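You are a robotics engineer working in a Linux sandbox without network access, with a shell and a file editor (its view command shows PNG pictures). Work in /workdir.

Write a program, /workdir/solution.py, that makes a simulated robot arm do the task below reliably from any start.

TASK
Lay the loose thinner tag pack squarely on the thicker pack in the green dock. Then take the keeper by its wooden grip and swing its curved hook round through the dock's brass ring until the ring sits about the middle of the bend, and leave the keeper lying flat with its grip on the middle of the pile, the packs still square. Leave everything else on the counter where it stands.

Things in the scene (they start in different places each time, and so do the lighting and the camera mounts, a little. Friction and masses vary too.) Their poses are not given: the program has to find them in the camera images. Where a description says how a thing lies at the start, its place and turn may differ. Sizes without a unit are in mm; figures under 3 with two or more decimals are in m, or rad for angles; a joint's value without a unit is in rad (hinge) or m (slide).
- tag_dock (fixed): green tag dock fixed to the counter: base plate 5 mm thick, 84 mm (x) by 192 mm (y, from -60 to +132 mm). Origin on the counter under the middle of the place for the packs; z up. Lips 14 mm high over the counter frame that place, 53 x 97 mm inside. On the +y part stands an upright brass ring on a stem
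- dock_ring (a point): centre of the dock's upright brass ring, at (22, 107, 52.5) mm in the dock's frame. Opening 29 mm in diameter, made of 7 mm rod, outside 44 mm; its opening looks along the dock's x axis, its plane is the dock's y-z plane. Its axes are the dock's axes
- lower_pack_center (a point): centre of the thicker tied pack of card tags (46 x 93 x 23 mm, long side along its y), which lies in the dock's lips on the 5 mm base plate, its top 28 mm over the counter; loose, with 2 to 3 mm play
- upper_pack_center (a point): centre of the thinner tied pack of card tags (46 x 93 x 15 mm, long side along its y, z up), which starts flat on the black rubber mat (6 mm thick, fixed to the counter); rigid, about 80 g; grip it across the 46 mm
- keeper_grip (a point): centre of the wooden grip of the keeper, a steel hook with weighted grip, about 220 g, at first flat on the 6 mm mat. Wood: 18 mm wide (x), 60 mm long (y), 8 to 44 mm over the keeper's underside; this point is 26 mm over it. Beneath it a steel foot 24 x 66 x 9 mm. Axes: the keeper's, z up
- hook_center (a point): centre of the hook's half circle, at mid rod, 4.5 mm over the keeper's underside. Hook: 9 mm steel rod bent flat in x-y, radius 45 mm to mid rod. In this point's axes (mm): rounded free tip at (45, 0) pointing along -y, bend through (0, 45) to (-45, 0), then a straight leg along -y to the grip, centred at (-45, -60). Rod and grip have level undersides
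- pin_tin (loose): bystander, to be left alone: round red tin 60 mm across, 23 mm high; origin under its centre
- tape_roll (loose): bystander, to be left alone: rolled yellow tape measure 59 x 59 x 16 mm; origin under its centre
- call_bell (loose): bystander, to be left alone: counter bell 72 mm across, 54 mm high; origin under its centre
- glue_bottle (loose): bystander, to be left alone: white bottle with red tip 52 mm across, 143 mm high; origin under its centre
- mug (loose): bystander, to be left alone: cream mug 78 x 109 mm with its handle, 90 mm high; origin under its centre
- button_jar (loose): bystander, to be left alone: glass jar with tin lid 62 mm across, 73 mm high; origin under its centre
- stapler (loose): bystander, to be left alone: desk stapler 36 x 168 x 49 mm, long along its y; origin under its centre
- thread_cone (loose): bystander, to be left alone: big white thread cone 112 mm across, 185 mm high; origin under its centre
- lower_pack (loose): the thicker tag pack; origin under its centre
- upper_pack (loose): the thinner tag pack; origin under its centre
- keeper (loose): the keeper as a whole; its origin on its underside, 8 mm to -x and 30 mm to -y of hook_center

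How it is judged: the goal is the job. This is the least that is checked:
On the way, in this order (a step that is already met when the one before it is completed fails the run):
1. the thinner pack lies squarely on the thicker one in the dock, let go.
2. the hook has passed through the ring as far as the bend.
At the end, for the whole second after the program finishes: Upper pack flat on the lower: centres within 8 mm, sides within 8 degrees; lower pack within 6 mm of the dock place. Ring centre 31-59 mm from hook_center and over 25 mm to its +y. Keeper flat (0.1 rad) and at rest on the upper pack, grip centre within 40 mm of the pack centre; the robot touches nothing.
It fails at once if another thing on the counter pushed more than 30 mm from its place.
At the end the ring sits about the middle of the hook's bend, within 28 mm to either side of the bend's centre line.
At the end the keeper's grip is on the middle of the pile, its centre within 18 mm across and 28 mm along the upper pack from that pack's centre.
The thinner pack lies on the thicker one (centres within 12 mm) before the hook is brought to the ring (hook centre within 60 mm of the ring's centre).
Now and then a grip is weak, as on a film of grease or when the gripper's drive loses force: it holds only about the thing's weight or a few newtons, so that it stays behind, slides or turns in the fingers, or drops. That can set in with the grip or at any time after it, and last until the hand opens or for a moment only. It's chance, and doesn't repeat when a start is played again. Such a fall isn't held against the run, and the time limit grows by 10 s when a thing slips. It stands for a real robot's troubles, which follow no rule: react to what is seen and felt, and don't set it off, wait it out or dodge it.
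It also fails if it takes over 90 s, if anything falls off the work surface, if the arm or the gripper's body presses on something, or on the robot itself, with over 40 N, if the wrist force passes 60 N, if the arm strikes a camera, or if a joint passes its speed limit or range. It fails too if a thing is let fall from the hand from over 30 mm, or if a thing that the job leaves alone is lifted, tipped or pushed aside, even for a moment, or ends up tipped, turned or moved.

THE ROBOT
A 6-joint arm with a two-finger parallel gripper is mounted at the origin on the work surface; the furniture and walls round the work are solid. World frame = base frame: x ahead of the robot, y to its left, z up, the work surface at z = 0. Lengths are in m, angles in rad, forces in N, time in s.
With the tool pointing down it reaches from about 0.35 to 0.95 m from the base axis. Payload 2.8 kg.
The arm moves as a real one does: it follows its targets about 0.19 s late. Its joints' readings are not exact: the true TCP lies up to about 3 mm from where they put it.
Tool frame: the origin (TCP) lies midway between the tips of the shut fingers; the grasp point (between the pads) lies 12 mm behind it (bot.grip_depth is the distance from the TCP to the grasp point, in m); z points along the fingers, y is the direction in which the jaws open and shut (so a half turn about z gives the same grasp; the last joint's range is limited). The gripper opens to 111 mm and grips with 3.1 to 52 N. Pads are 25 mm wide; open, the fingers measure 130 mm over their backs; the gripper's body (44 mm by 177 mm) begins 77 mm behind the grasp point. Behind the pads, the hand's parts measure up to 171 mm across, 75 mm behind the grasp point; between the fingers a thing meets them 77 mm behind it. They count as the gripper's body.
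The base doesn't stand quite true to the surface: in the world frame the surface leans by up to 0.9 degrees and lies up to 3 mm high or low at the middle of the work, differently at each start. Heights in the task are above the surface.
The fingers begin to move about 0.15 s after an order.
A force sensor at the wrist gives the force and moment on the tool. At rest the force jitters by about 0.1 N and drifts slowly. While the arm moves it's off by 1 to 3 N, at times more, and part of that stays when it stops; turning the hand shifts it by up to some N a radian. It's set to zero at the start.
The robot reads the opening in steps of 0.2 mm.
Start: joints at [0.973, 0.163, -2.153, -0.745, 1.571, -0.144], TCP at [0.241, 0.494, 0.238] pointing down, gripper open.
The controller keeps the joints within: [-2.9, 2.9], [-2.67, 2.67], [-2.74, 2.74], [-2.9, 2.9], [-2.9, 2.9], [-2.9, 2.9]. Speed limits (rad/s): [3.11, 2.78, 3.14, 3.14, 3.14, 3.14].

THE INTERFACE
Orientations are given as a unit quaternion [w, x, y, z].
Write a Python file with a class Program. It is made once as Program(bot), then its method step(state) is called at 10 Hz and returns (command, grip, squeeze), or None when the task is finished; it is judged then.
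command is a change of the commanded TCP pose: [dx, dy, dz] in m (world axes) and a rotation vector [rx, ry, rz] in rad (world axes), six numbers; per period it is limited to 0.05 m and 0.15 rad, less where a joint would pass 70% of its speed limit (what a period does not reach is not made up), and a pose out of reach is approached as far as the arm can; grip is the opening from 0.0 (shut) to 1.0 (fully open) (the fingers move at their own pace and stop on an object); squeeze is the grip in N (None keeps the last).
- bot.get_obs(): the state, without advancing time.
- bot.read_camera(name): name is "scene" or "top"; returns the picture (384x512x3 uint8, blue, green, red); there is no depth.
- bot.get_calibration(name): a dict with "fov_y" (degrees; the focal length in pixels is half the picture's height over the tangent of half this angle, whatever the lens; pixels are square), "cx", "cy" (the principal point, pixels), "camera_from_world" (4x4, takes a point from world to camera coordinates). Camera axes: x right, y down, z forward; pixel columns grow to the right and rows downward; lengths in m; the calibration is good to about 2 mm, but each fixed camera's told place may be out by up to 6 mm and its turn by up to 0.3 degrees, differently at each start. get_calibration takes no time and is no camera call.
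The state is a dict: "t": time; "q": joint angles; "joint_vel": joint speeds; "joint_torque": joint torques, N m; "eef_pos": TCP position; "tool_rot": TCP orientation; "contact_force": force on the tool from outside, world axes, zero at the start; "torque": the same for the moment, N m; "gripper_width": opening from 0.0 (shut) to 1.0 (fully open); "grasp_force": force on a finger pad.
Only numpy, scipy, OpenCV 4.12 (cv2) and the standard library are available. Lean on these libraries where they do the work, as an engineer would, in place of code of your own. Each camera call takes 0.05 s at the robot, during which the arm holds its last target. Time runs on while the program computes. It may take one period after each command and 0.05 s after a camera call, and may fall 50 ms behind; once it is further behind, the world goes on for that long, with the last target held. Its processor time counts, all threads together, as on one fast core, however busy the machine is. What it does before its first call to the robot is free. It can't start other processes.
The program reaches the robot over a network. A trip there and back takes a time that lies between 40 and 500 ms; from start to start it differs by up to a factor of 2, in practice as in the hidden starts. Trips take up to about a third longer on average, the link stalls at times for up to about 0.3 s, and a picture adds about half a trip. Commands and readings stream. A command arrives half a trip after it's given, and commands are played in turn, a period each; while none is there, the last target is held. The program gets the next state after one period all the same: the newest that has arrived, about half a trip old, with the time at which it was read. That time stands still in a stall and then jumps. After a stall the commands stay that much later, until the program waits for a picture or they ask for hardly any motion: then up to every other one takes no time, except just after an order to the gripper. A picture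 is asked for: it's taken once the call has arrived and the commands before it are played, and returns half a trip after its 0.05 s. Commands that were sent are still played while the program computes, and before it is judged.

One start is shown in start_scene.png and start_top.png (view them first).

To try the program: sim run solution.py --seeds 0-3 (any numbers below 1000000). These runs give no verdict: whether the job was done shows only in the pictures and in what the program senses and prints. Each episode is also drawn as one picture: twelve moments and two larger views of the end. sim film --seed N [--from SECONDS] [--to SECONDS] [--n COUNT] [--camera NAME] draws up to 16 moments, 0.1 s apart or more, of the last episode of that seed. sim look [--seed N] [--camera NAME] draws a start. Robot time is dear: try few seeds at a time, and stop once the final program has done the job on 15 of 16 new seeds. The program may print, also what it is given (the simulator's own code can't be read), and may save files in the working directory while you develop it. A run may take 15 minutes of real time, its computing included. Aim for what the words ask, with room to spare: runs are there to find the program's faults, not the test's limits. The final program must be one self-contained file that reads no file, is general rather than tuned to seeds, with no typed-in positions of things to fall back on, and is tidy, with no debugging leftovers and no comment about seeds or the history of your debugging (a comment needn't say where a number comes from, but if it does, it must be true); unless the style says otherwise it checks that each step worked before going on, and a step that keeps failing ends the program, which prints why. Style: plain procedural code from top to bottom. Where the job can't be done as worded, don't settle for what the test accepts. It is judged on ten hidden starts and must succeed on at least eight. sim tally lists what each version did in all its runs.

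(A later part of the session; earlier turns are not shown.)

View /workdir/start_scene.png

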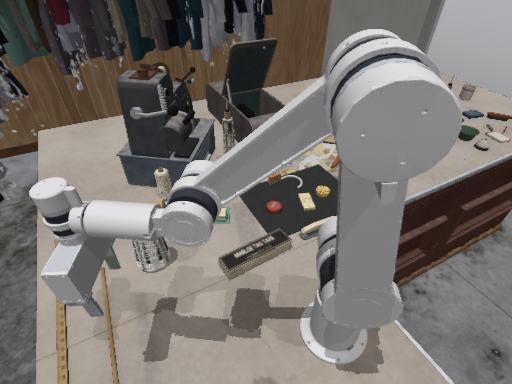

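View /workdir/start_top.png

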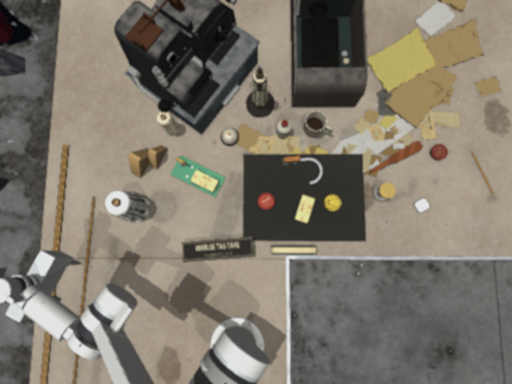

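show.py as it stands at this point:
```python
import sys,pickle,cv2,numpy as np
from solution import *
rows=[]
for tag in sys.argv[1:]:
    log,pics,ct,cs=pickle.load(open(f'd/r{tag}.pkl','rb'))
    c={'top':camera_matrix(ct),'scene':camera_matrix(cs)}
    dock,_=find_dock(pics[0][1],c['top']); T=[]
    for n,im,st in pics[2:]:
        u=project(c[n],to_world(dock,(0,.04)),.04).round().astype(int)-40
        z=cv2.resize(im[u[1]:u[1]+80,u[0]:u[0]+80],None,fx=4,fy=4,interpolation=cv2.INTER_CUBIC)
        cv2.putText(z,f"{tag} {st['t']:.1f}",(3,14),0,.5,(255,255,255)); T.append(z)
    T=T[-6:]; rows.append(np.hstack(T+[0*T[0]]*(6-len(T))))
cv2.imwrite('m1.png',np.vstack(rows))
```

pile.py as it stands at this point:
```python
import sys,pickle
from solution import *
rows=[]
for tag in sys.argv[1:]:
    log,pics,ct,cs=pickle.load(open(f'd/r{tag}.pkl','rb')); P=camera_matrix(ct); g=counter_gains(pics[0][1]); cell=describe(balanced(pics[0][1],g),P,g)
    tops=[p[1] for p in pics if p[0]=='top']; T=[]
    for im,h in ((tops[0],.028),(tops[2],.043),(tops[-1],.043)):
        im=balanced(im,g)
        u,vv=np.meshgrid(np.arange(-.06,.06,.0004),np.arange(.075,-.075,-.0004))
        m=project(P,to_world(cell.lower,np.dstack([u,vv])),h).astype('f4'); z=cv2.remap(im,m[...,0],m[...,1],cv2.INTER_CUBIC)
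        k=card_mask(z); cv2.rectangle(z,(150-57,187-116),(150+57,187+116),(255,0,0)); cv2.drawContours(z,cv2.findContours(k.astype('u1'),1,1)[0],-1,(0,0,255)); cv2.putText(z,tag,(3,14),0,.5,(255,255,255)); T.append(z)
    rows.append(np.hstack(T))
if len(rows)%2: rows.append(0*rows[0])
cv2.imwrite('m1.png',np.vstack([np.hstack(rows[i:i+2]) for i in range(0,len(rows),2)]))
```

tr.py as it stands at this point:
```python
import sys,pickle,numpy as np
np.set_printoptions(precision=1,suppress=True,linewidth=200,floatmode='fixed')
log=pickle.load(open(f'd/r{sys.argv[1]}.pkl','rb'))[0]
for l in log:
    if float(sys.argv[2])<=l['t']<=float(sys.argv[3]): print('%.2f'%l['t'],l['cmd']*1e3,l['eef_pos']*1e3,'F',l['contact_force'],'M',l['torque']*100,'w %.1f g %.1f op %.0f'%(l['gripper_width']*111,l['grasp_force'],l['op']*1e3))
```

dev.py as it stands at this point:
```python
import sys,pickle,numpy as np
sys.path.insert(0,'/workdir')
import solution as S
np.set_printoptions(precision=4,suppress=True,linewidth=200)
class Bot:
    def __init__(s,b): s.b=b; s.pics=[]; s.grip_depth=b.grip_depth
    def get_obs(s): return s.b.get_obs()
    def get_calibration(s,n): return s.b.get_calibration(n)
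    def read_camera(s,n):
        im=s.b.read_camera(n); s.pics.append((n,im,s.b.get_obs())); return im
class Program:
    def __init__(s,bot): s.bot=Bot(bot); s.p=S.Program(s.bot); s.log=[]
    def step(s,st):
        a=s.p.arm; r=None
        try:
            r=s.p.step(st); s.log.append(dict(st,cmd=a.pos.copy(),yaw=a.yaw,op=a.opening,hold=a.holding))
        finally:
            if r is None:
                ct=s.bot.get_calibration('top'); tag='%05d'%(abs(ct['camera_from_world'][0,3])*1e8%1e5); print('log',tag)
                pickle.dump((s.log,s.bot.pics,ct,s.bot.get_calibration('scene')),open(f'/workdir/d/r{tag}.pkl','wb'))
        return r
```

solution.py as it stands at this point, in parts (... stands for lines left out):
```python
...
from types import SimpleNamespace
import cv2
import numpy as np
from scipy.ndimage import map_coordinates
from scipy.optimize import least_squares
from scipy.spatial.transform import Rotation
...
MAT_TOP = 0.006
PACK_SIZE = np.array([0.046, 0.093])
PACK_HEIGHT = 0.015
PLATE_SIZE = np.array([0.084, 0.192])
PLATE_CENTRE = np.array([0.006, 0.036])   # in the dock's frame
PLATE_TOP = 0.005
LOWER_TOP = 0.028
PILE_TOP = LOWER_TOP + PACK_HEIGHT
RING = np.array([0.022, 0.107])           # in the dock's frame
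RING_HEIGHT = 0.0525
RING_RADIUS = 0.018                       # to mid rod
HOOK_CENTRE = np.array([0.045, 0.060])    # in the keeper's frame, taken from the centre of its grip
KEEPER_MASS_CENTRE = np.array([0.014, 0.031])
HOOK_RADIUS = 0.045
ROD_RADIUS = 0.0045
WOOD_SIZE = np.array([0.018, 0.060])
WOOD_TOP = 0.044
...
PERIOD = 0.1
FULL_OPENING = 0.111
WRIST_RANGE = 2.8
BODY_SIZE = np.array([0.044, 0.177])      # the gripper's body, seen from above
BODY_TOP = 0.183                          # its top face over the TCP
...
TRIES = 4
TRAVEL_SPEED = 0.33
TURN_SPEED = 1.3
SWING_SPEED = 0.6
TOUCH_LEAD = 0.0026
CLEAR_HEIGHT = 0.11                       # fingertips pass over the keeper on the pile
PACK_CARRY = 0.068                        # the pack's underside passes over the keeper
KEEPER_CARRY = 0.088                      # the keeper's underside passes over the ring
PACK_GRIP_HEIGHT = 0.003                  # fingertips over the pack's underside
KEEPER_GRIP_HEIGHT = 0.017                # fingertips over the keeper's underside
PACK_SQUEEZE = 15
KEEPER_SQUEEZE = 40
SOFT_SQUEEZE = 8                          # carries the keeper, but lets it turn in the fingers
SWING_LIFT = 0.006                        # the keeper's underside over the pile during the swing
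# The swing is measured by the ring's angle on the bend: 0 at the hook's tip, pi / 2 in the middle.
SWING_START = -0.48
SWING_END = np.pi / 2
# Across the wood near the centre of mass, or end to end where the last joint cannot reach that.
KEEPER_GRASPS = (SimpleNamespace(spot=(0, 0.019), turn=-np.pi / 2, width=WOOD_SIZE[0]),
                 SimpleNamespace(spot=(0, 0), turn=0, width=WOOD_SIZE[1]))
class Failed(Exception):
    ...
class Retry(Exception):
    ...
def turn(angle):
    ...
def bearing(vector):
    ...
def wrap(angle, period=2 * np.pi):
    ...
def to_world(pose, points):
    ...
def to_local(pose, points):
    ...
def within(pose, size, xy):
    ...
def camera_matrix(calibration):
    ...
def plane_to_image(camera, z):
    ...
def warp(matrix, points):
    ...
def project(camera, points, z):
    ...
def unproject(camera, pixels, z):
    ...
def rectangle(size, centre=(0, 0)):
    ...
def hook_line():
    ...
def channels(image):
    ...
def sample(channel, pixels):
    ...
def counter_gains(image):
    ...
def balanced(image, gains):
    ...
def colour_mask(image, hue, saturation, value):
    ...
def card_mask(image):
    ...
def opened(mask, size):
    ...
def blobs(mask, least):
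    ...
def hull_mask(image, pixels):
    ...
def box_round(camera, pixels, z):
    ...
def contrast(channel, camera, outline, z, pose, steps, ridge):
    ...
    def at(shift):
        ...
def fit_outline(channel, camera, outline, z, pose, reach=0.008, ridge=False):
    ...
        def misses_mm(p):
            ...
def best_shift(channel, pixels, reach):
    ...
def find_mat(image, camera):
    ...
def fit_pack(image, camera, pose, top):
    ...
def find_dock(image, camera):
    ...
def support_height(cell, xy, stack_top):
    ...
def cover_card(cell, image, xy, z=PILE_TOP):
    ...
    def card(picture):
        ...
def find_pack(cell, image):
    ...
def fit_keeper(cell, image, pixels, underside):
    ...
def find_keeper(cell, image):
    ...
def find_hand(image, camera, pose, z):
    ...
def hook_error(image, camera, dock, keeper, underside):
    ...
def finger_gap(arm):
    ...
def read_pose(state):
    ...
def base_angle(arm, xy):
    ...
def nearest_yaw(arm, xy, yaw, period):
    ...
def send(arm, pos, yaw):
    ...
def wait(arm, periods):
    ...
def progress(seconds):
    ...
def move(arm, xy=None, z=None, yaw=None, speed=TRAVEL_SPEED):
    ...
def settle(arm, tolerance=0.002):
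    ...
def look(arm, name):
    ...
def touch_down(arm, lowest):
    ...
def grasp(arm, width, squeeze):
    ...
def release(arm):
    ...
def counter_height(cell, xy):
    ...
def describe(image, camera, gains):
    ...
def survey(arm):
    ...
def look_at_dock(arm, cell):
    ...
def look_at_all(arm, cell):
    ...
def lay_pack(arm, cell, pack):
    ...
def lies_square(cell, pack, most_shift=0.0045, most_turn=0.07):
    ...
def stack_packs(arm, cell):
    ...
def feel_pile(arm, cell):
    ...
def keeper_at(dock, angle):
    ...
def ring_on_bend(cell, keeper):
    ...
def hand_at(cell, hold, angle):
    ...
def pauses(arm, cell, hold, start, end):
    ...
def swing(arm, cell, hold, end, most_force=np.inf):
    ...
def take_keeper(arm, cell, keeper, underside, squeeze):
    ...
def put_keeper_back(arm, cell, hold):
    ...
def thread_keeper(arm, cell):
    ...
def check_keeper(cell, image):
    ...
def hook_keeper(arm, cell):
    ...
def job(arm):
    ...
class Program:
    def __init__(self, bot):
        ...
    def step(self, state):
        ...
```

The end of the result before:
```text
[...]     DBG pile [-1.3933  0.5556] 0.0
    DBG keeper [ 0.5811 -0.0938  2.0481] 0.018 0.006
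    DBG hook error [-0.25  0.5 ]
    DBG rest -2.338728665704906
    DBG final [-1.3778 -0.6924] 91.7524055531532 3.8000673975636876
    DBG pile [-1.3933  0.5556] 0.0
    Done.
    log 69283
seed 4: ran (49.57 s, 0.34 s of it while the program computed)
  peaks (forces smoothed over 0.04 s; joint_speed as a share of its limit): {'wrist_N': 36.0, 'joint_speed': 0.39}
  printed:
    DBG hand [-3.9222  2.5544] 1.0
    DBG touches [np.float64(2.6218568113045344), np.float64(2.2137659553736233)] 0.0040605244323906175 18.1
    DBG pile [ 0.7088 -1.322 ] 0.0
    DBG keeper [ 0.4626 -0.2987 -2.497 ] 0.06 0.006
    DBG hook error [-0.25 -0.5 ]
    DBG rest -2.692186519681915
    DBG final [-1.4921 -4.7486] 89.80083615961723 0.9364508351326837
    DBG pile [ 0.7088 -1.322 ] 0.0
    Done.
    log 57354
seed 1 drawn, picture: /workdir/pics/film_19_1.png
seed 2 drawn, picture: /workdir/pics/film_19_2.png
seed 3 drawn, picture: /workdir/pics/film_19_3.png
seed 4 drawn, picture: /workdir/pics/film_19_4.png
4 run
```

```bash
cd /workdir; python3 show.py 03160 65653 69283 57354; cp m1.png m2.png; python3 pile.py 03160 65653 69283 57354; python3 tr.py 65653 29 45 | awk 'NR%2' | cut -c1-130
```

View /workdir/m2.png

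View /workdir/m1.png

```text
29.04 [ 582.0 -115.9   21.1] [ 582.2 -115.6   21.7] F [-2.4  0.3  4.5] M [20.6 55.4 -3.3] w 17.9 g 39.8 op 0
29.23 [ 582.0 -115.9   30.5] [ 582.2 -115.6   21.6] F [-1.3  0.1  2.1] M [12.4 30.7 10.8] w 17.9 g 40.0 op 0
29.44 [ 582.0 -115.9   56.3] [ 582.2 -115.6   21.7] F [-1.2 -0.0  2.1] M [13.1 30.6  8.7] w 17.9 g 40.0 op 0
29.63 [ 582.0 -115.9   84.5] [ 581.5 -115.4   24.1] F [-0.2 -1.2 -3.8] M [ 1.2  3.5 -1.1] w 17.9 g 40.0 op 0
29.82 [ 582.0 -115.9  103.2] [ 585.3 -116.7   49.7] F [-0.1  0.1 -4.6] M [-2.0 -2.8  1.0] w 17.9 g 40.0 op 0
30.04 [ 582.0 -111.5  105.6] [ 586.4 -117.0   81.3] F [ 0.3 -1.4 -2.9] M [-1.0  0.2  0.5] w 17.9 g 40.0 op 0
30.23 [581.6 -76.3 105.6] [ 584.9 -116.5  101.4] F [-0.5  0.2 -1.9] M [-6.0  1.8  0.1] w 17.9 g 40.0 op 0
30.44 [581.2 -23.5 105.6] [ 584.3 -112.1  106.7] F [ 0.6 -1.9 -2.7] M [-8.9 -5.6  0.5] w 17.9 g 40.0 op 0
30.63 [580.7  29.3 105.6] [582.8 -85.9 105.1] F [-1.3 -1.7 -2.5] M [-6.6 -0.1 -1.6] w 17.9 g 40.0 op 0
30.63 [580.2  77.7 105.6] [582.8 -85.9 105.1] F [-1.3 -1.7 -2.5] M [-6.6 -0.1 -1.6] w 17.9 g 40.0 op 0
31.02 [580.0  95.3 105.6] [580.8  -1.8 104.3] F [-0.8 -1.2 -3.0] M [-0.1 -1.2  1.9] w 17.9 g 40.0 op 0
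31.24 [580.0  95.3 105.6] [579.8  34.1 104.3] F [ 1.1 -3.7 -2.1] M [-2.6 -2.3 -0.2] w 17.9 g 40.0 op 0
31.44 [580.0  95.3 104.5] [577.6  76.5 105.5] F [ 2.3 -0.9 -2.2] M [ 7.6  1.0 -0.9] w 17.9 g 40.0 op 0
31.64 [580.0  95.3  95.7] [578.6  93.6 107.9] F [ 0.1 -0.2 -2.0] M [3.8 2.8 0.8] w 17.9 g 40.0 op 0
31.84 [580.0  95.3  82.6] [579.7  95.1 107.0] F [-0.0 -0.3 -2.7] M [-2.3 -1.3 -1.9] w 17.9 g 40.0 op 0
32.03 [580.0  95.3  70.6] [579.0  95.3  99.8] F [-0.6  0.4 -2.3] M [-2.1  0.4 -0.8] w 17.9 g 40.0 op 0
32.23 [580.0  95.3  66.3] [581.0  95.6  89.2] F [-0.1  0.0 -1.8] M [-1.7  1.4 -1.2] w 17.9 g 40.0 op 0
32.42 [580.0  95.3  66.3] [582.1  95.7  77.6] F [ 0.1 -0.2 -2.5] M [-1.7  2.5 -0.3] w 17.9 g 40.0 op 0
32.64 [580.0  95.3  66.3] [581.2  95.7  68.6] F [-0.6 -0.0 -3.3] M [-2.7  2.2  0.0] w 17.9 g 40.0 op 0
32.84 [579.0  94.1  66.3] [580.9  95.7  67.6] F [-0.2  0.3 -2.4] M [-2.4  2.1  0.2] w 17.9 g 40.0 op 0
33.04 [576.4  91.3  66.3] [580.7  95.7  67.5] F [-0.1  0.1 -2.3] M [-3.2  0.1  0.5] w 17.9 g 40.0 op 0
33.24 [575.3  90.3  66.3] [579.8  95.7  67.2] F [ 0.0 -0.7 -2.6] M [-1.1  0.8 -0.6] w 17.9 g 40.0 op 0
33.42 [575.3  90.3  66.3] [577.1  95.6  65.9] F [-0.1  0.1 -2.7] M [-1.3  1.1 -1.7] w 17.9 g 40.0 op 0
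33.64 [575.3  90.3  66.3] [574.6  93.6  64.7] F [-0.4  0.5 -2.4] M [-2.5  1.9 -0.5] w 17.9 g 40.0 op 0
33.84 [575.3  90.3  66.3] [574.5  91.4  64.5] F [-0.5 -0.2 -2.7] M [-3.7  0.3  0.5] w 17.9 g 40.0 op 0
34.04 [575.3  90.3  66.3] [575.1  90.8  66.0] F [ 0.3 -0.2 -2.5] M [-1.6  2.6  0.6] w 17.9 g 40.0 op 0
34.24 [575.3  90.3  66.3] [575.5  90.7  66.8] F [ 0.2 -0.3 -2.8] M [-0.2  1.1 -0.2] w 17.9 g 40.0 op 0
34.44 [574.9  90.0  66.3] [575.5  90.7  66.8] F [-0.1 -0.1 -2.8] M [-0.2  1.8 -1.1] w 17.9 g 40.0 op 0
34.96 [572.0  87.5  66.3] [575.5  90.6  66.8] F [ 0.1 -0.1 -2.9] M [0.1 1.2 1.6] w 17.9 g 40.0 op 0
35.16 [567.4  84.3  66.3] [574.9  90.4  66.8] F [-0.2 -0.4 -3.2] M [ 1.4  0.6 -0.1] w 17.9 g 40.0 op 0
35.36 [562.5  81.6  66.3] [572.3  87.8  67.1] F [-0.7  0.7 -2.5] M [-0.9  1.5 -0.7] w 17.9 g 40.0 op 0
35.55 [557.5  79.4  66.3] [568.3  84.9  67.1] F [-0.6  0.5 -2.7] M [-3.8  1.2  0.1] w 17.9 g 40.0 op 0
35.77 [552.3  77.9  66.3] [563.3  82.0  67.2] F [ 0.2 -0.3 -2.9] M [-3.8  1.5  0.2] w 17.9 g 40.0 op 0
35.95 [547.0  77.0  66.3] [558.9  80.1  67.2] F [-0.3 -0.8 -3.6] M [-0.4  1.5  0.4] w 17.9 g 40.0 op 0
36.17 [541.6  76.7  66.3] [553.3  78.4  67.2] F [-0.2  1.0 -2.7] M [ 0.6  2.0 -1.7] w 17.9 g 40.0 op 0
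36.35 [536.8  77.0  66.3] [548.5  77.4  67.2] F [-0.3 -0.4 -2.3] M [-0.7  2.1 -0.4] w 17.9 g 40.0 op 0
36.57 [535.0  77.2  66.3] [542.8  77.0  67.2] F [-0.1  0.2 -2.2] M [ 0.5  2.6 -0.2] w 17.9 g 40.0 op 0
36.77 [535.0  77.2  66.3] [538.0  76.9  67.3] F [-0.4  0.2 -2.5] M [ 0.2  2.0 -0.2] w 17.9 g 40.0 op 0
36.94 [535.0  77.2  66.3] [536.0  76.9  67.2] F [-0.1  0.0 -2.7] M [0.0 1.4 0.5] w 17.9 g 40.0 op 0
37.16 [534.6  77.3  66.3] [535.5  77.0  67.1] F [ 0.1 -0.3 -2.7] M [-2.4  2.2  0.5] w 17.9 g 40.0 op 0
37.37 [531.2  77.9  66.3] [535.4  77.0  67.0] F [ 0.1  0.1 -2.3] M [-1.6  1.8  0.8] w 17.9 g 40.0 op 0
37.57 [526.2  79.4  66.3] [534.8  77.0  66.8] F [-0.1 -0.6 -2.3] M [0.6 1.3 0.0] w 17.9 g 40.0 op 0
37.59 [521.4  81.5  66.3] [534.6  77.0  66.8] F [ 0.3 -0.7 -1.9] M [-1.0  1.6 -0.1] w 17.9 g 40.0 op 0
37.97 [516.8  84.1  66.3] [529.4  77.0  66.9] F [ 0.1  0.2 -1.4] M [0.8 1.9 0.2] w 17.9 g 40.0 op 0
38.17 [512.5  87.2  66.3] [526.0  78.2  66.8] F [-0.1  0.7 -3.1] M [2.2 1.1 0.4] w 17.9 g 40.0 op 0
38.36 [508.6  90.8  66.3] [521.6  80.3  66.8] F [ 0.3  0.4 -1.5] M [-0.6  2.2  0.0] w 17.9 g 40.0 op 0
38.57 [505.1  94.8  66.3] [516.9  83.0  66.9] F [ 0.2 -0.0 -3.0] M [-0.3  2.3  0.1] w 17.9 g 40.0 op 0
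38.77 [502.1  99.3  66.3] [512.7  86.2  66.8] F [-0.1  0.8 -3.6] M [-0.3  2.2  1.3] w 17.9 g 40.0 op 0
38.96 [500.3 102.5  66.3] [509.0  89.7  66.9] F [ 0.5 -0.7 -2.8] M [-0.3  2.1 -0.1] w 17.9 g 40.0 op 0
39.17 [500.1 102.9  66.3] [505.5  93.9  66.9] F [-0.5  0.1 -3.3] M [ 0.2  0.3 -0.3] w 17.9 g 40.0 op 0
39.35 [500.1 102.9  66.3] [502.8  97.9  66.9] F [ 0.7 -0.5 -2.2] M [0.5 3.2 0.3] w 17.9 g 40.0 op 0
39.56 [500.1 102.9  66.3] [501.0 101.0  66.9] F [-0.3  0.1 -3.1] M [0.7 0.3 1.1] w 17.9 g 40.0 op 0
39.76 [500.1 102.9  65.6] [500.5 102.6  66.9] F [-0.4  0.0 -2.6] M [1.6 0.7 0.6] w 17.9 g 40.0 op 0
39.96 [500.1 102.9  64.3] [500.4 103.1  66.9] F [-0.5 -0.1 -2.3] M [0.8 1.4 0.7] w 17.9 g 40.0 op 0
40.17 [500.1 102.9  64.3] [500.6 103.3  67.2] F [-0.4 -0.3 -2.9] M [0.8 2.0 0.1] w 17.9 g 40.0 op 0
40.36 [500.1 102.9  64.3] [501.5 103.3  68.0] F [-0.2 -0.1 -2.9] M [0.2 0.3 0.9] w 17.9 g 40.0 op 0
40.55 [500.1 102.9  64.3] [501.4 103.3  67.2] F [-0.3  0.1 -2.7] M [1.0 1.9 1.6] w 17.9 g 40.0 op 0
40.77 [500.1 102.9  62.9] [500.5 103.3  65.2] F [-0.5  0.2 -2.6] M [1.5 0.3 2.1] w 17.9 g 40.0 op 0
40.95 [500.1 102.9  62.5] [500.5 103.3  65.1] F [-0.4  0.1 -2.6] M [ 0.0  0.4 -0.8] w 17.9 g 40.0 op 0
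41.15 [500.1 102.9  61.7] [500.5 103.3  64.3] F [-0.3  0.1 -2.8] M [3.3 1.9 1.8] w 17.9 g 40.0 op 0
41.37 [500.1 102.9  60.4] [500.2 103.3  63.0] F [-0.3 -0.0 -2.4] M [0.3 0.9 1.5] w 17.9 g 40.0 op 0
41.57 [500.1 102.9  60.1] [500.4 103.3  62.7] F [-0.1 -0.4 -2.6] M [ 1.4  1.6 -0.1] w 17.9 g 40.0 op 0
41.75 [500.1 102.9  59.0] [500.3 103.2  61.6] F [-0.6  0.3 -2.6] M [1.4 1.4 0.9] w 17.9 g 40.0 op 0
41.95 [500.1 102.9  58.2] [500.2 103.3  60.8] F [-0.5  0.1 -2.5] M [-0.4  1.6  0.7] w 17.9 g 40.0 op 0
42.15 [500.1 102.9  57.6] [500.3 103.3  60.2] F [-0.3 -0.2 -2.7] M [0.5 1.3 2.5] w 17.9 g 40.0 op 0
42.36 [500.1 102.9  56.4] [500.3 103.2  59.0] F [-0.3 -0.5  0.0] M [-1.2  5.9  1.3] w 17.9 g 40.0 op 0
42.57 [500.1 102.9  59.5] [500.6 103.3  58.9] F [-1.8 -0.7  4.8] M [-3.8 29.6 -0.5] w 17.9 g 40.0 op 0
42.77 [500.1 102.9  59.5] [500.7 103.3  58.1] F [0.5 0.0 5.9] M [  2.2 -15.4   0.4] w 17.9 g 40.0 op 0
42.95 [500.1 102.9  59.5] [500.7 103.3  58.1] F [ 0.7 -0.4  5.1] M [  1.8 -22.4  -0.7] w 17.9 g 40.0 op 0
43.16 [500.1 102.9  59.5] [499.8 103.2  58.2] F [-0.6 -0.3 -2.0] M [0.7 2.0 2.0] w 17.9 g 40.0 op 38
43.37 [500.1 102.9  59.5] [500.2 103.3  59.6] F [-0.2  0.0 -2.8] M [0.4 2.8 0.4] w 17.9 g 40.0 op 38
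43.57 [500.1 102.9  59.5] [500.3 103.3  60.0] F [-0.5 -0.1  0.0] M [ 0.5  4.1 -0.3] w 20.6 g 0.0 op 38
43.76 [500.1 102.9  76.3] [500.5 103.3  60.3] F [-0.0 -0.2  0.1] M [-0.5  1.9  1.6] w 36.9 g 0.0 op 38
43.80 [500.1 102.9 105.8] [500.4 103.2  60.2] F [-0.2  0.1 -0.1] M [ 0.0  0.7 -0.8] w 37.6 g 0.0 op 38
44.16 [500.3  97.7 110.0] [500.1 103.2  63.8] F [ 0.1 -0.4 -0.8] M [-0.1 -3.1  0.8] w 37.8 g 0.0 op 38
44.36 [502.3  56.5 110.0] [498.0 103.2  80.8] F [-0.3  0.1  0.0] M [-0.4 -2.6 -0.3] w 37.8 g 0.0 op 38
44.57 [505.3  -5.4 110.0] [497.6 103.1 106.4] F [-0.6  0.1  0.2] M [ 0.2 -0.3 -0.5] w 37.8 g 0.0 op 38
44.77 [508.3 -67.3 110.0] [499.8  92.6 109.6] F [0.3 0.7 0.8] M [ 8.2  2.0 -2.0] w 37.8 g 0.0 op 38
44.94 [ 511.3 -129.1  110.0] [505.7  53.0 110.4] F [-1.8 -1.3 -0.0] M [ 1.0 -4.6  0.0] w 37.8 g 0.0 op 38
```

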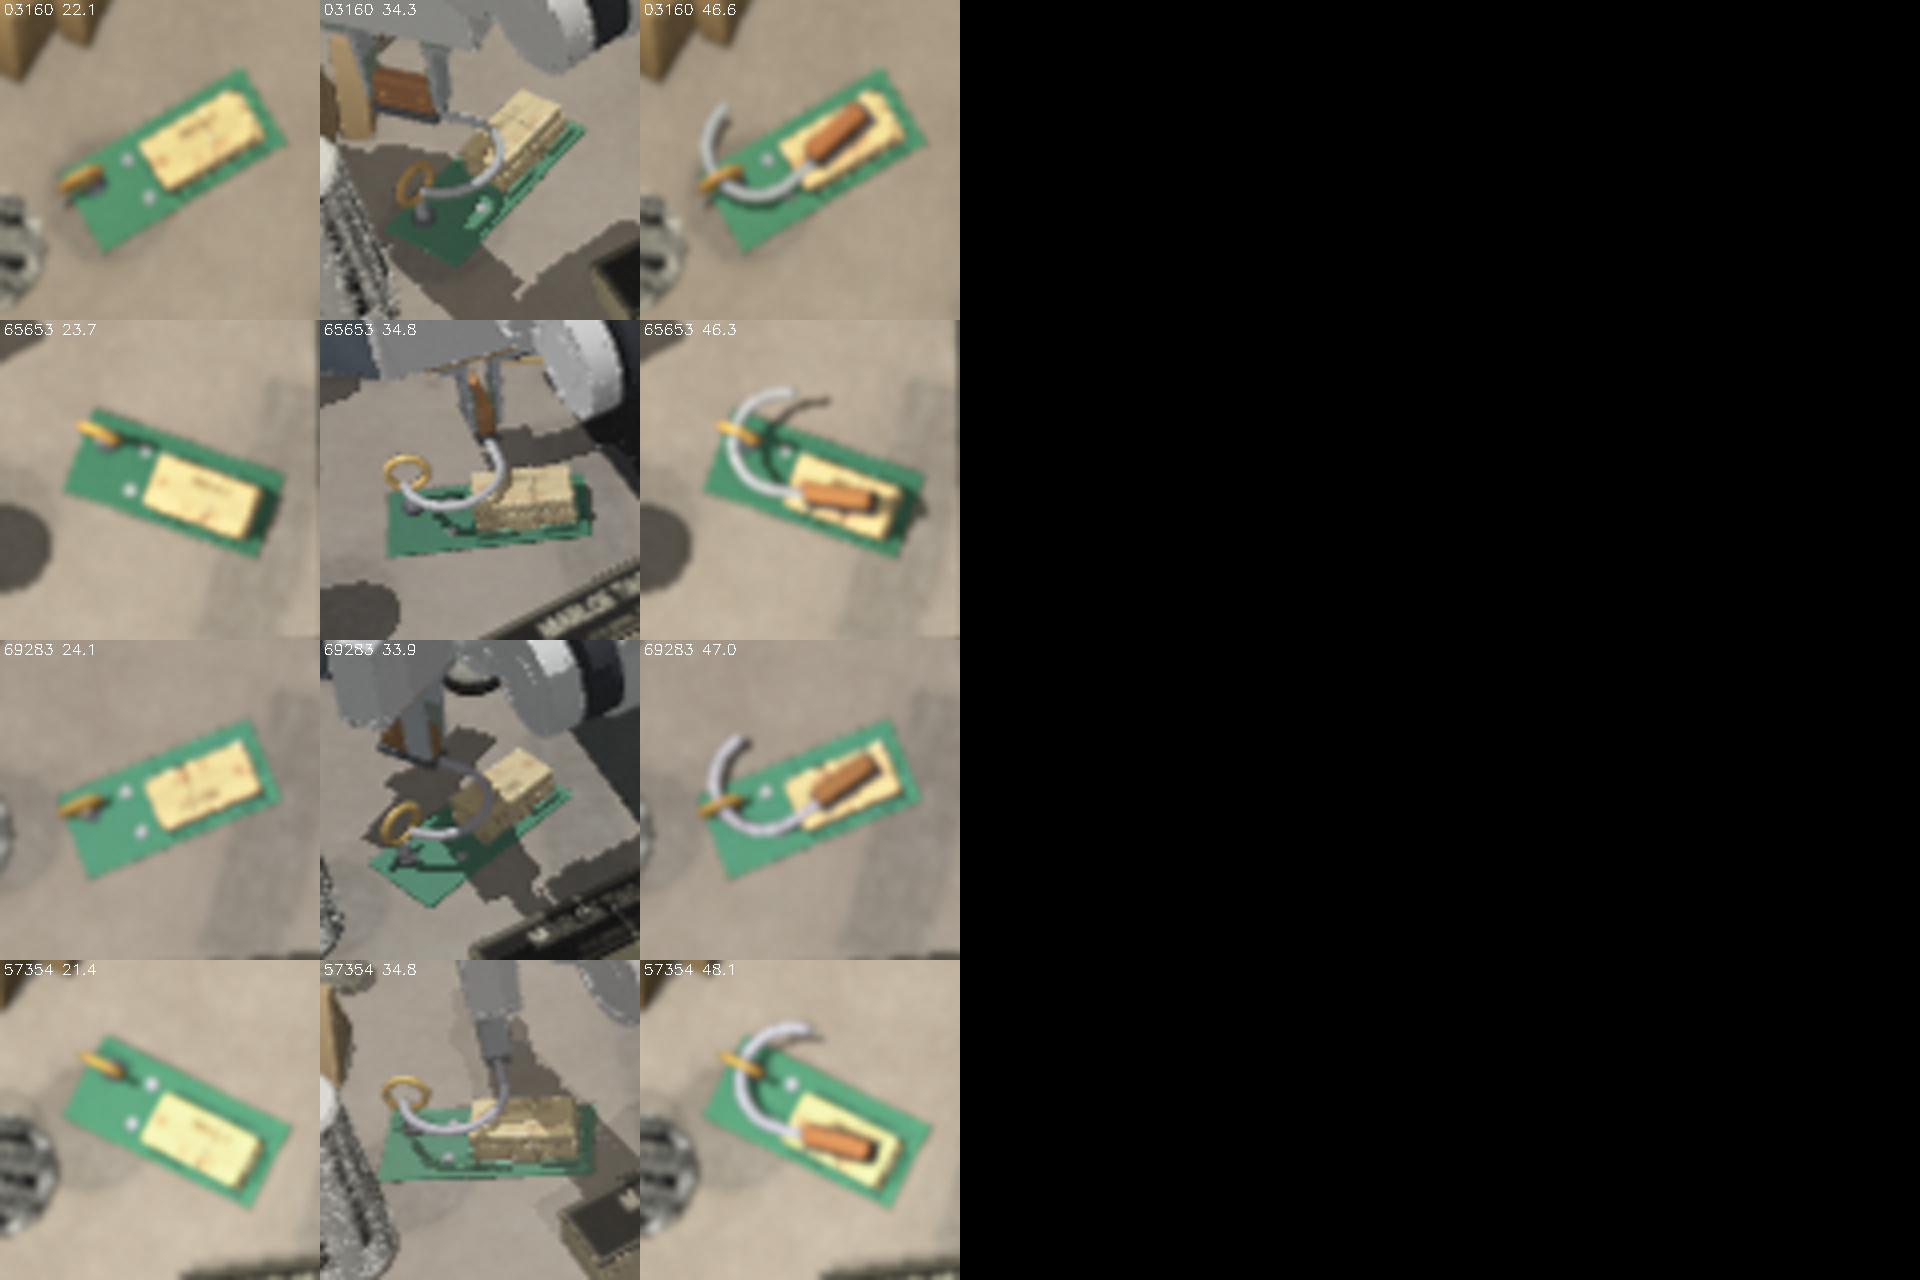

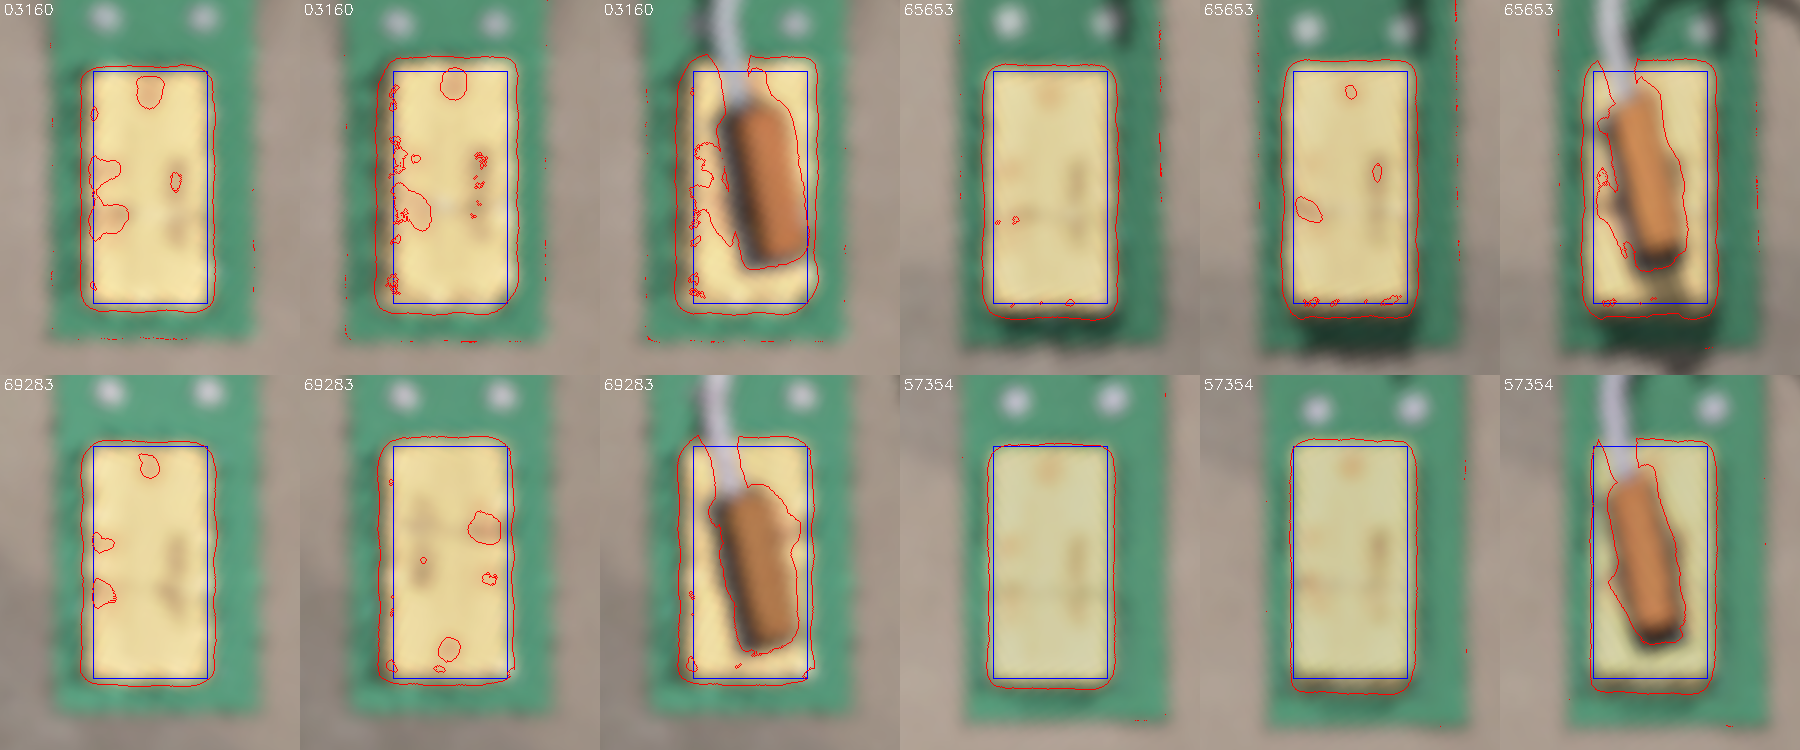

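```bash
cd /workdir; sed -i 's/^SWING_LIFT = 0.006 /SWING_LIFT = 0.005 /' solution.py; python3 - <<'E'
s=open('dev.py').read()
s=s.replace("            r=s.p.step(st);","            r=s.fault(st,s.p.step(st));")
s=s.replace("    def step(s,st):",'''    n=0; kind=None; fired=False
    def fault(s,st,r):
        import json,os
        if r is None: return r
        if s.kind is None:
            tag='%05d'%(abs(s.bot.get_calibration('top')['camera_from_world'][0,3])*1e8%1e5)
            s.kind=json.load(open('/workdir/faults.json')).get(tag,'') if os.path.exists('/workdir/faults.json') else ''
        a=s.p.arm; cell=s.p.commands.gi_frame.f_locals.get('cell')
        if s.kind and not s.fired and a.holding:
            pack=abs(a.holding-.046)<1e-4; d=np.linalg.norm(a.pos[:2]-cell.lower[:2]); what,mode,x=s.kind
            rel=S.wrap(a.yaw-cell.dock[2]+(np.pi/2 if a.holding<.03 else 0))
            if (what=='pack' and pack and d<x) or (what=='keeper' and not pack and d<x) or (what=='swing' and not pack and cell.hooked and rel<x):
                s.fired=True; s.n=5; s.w=a.holding; print('FAULT',s.kind,st['t'])
        if s.n>0:
            s.n-=1
            return (r[0],(s.w+.012)/.111,r[2]) if s.kind[1]=='drop' else (r[0],r[1],3.1)
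        return r
    def step(s,st):''')
open('dev.py','w').write(s)
E
echo '{"03160":["pack","drop",0.19],"65653":["swing","drop",1.1],"69283":["keeper","drop",0.14],"57354":["keeper","weak",0.2]}' > faults.json; sim run dev.py --seeds 1-4; python3 show.py 03160 65653 69283 57354
```

View /workdir/m1.png

```text
seed 1: ran (80.37 s, 0.28 s of it while the program computed)
  peaks (forces smoothed over 0.04 s; joint_speed as a share of its limit): {'wrist_N': 36.52, 'joint_speed': 0.51}
  printed:
    DBG hand [-2.5717  7.1498] 1.0
    FAULT ['pack', 'drop', 0.19] 11.85
    Laying the pack: the thing slipped out of the fingers
    DBG pile [ -68.4596 -170.416 ] 31.36554219371844
    DBG touches [np.float64(-1.0772681991328223)] 0.004101480517242899 30.5667
    DBG pile [-0.539   2.0517] 0.0
    DBG felt -2.5480342656965873
    DBG keeper [ 0.4888 -0.215  -2.329 ] 0.06 0.006
    Hooking the keeper: the thing slipped out of the fingers
    DBG keeper [ 0.4921 -0.2177 -2.3299] 0.06 0.006
    DBG hook error [-0.75  1.  ]
    DBG rest -0.9838370588924478
    DBG final [ 1.039  -0.5438] 97.0697483883841 1.8888851982828414
    DBG pile [-1.2954  0.7563] 0.0
    Done.
    log 03160
seed 2: ran (77.73 s, 0.34 s of it while the program computed)
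  peaks (forces smoothed over 0.04 s; joint_speed as a share of its limit): {'wrist_N': 43.39, 'joint_speed': 0.52}
  printed:
    DBG hand [6.3791 1.7671] 1.0
    DBG touches [np.float64(-3.9207906714983696), np.float64(-0.20854571254308799)] 0.004047442447736789 20.8083
    DBG pile [0. 0.] 0.0
    DBG keeper [ 0.5928 -0.1003 -3.7464] 0.018 0.006
    Hooking the keeper: the thing slipped out of the fingers
    DBG keeper [ 0.5943 -0.1011 -3.7593] 0.018 0.006
    DBG hook error [-0.75  0.75]
    FAULT ['swing', 'drop', 1.1] 47.675
    Hooking the keeper: the thing slipped out of the fingers
    Hooking the keeper: the fingers closed to 25 mm instead of 18 mm
    Hooking the keeper: the fingers closed to 24 mm instead of 18 mm
    Stopped: the keeper could not be hooked through the ring
    log 65653
seed 3: ran (58.42 s, 0.46 s of it while the program computed)
  peaks (forces smoothed over 0.04 s; joint_speed as a share of its limit): {'wrist_N': 29.12, 'joint_speed': 0.34}
  printed:
    DBG hand [ 2.5092 -3.0211] 1.0
    DBG touches [np.float64(-4.729302679388691), np.float64(-3.1905478048010436)] 0.0041845765304023095 19.2417
    DBG pile [-2.231   2.5045] 0.0
    DBG keeper [ 0.5811 -0.0938  2.0481] 0.018 0.006
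    FAULT ['keeper', 'drop', 0.14] 27.9417
    Hooking the keeper: the thing slipped out of the fingers
    DBG keeper [ 0.5822  0.0241 -4.059 ] 0.018 0.0
    DBG hook error [ 0.25 -0.5 ]
    DBG rest -3.2425405235289513
    DBG final [ 1.0211 -6.7283] 83.79283692109063 0.3689289403707857
    DBG pile [-1.3933  0.5556] 0.0
    Done.
    log 69283
seed 4: ran (53.08 s, 0.31 s of it while the program computed)
  peaks (forces smoothed over 0.04 s; joint_speed as a share of its limit): {'wrist_N': 32.54, 'joint_speed': 0.33}
  printed:
    DBG hand [-3.9222  2.5544] 1.0
    DBG touches [np.float64(2.748877140442373)] 0.0040503431691924306 16.3333
    DBG pile [ 0.7088 -1.322 ] 0.0
    DBG felt 0.8450442888224552
    DBG keeper [ 0.4626 -0.2987 -2.497 ] 0.06 0.006
    FAULT ['keeper', 'weak', 0.2] 34.3167
    DBG hook error [ 0.   -0.25]
    DBG rest -0.9993164507564669
    DBG final [-1.2605 -4.7356] 89.68115986150407 1.0381293775804519
    DBG pile [ 0.7088 -1.322 ] 0.0
    Done.
    log 57354
seed 1 drawn, picture: /workdir/pics/film_23_1.png
seed 2 drawn, picture: /workdir/pics/film_23_2.png
seed 3 drawn, picture: /workdir/pics/film_23_3.png
seed 4 drawn, picture: /workdir/pics/film_23_4.png
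4 run
```

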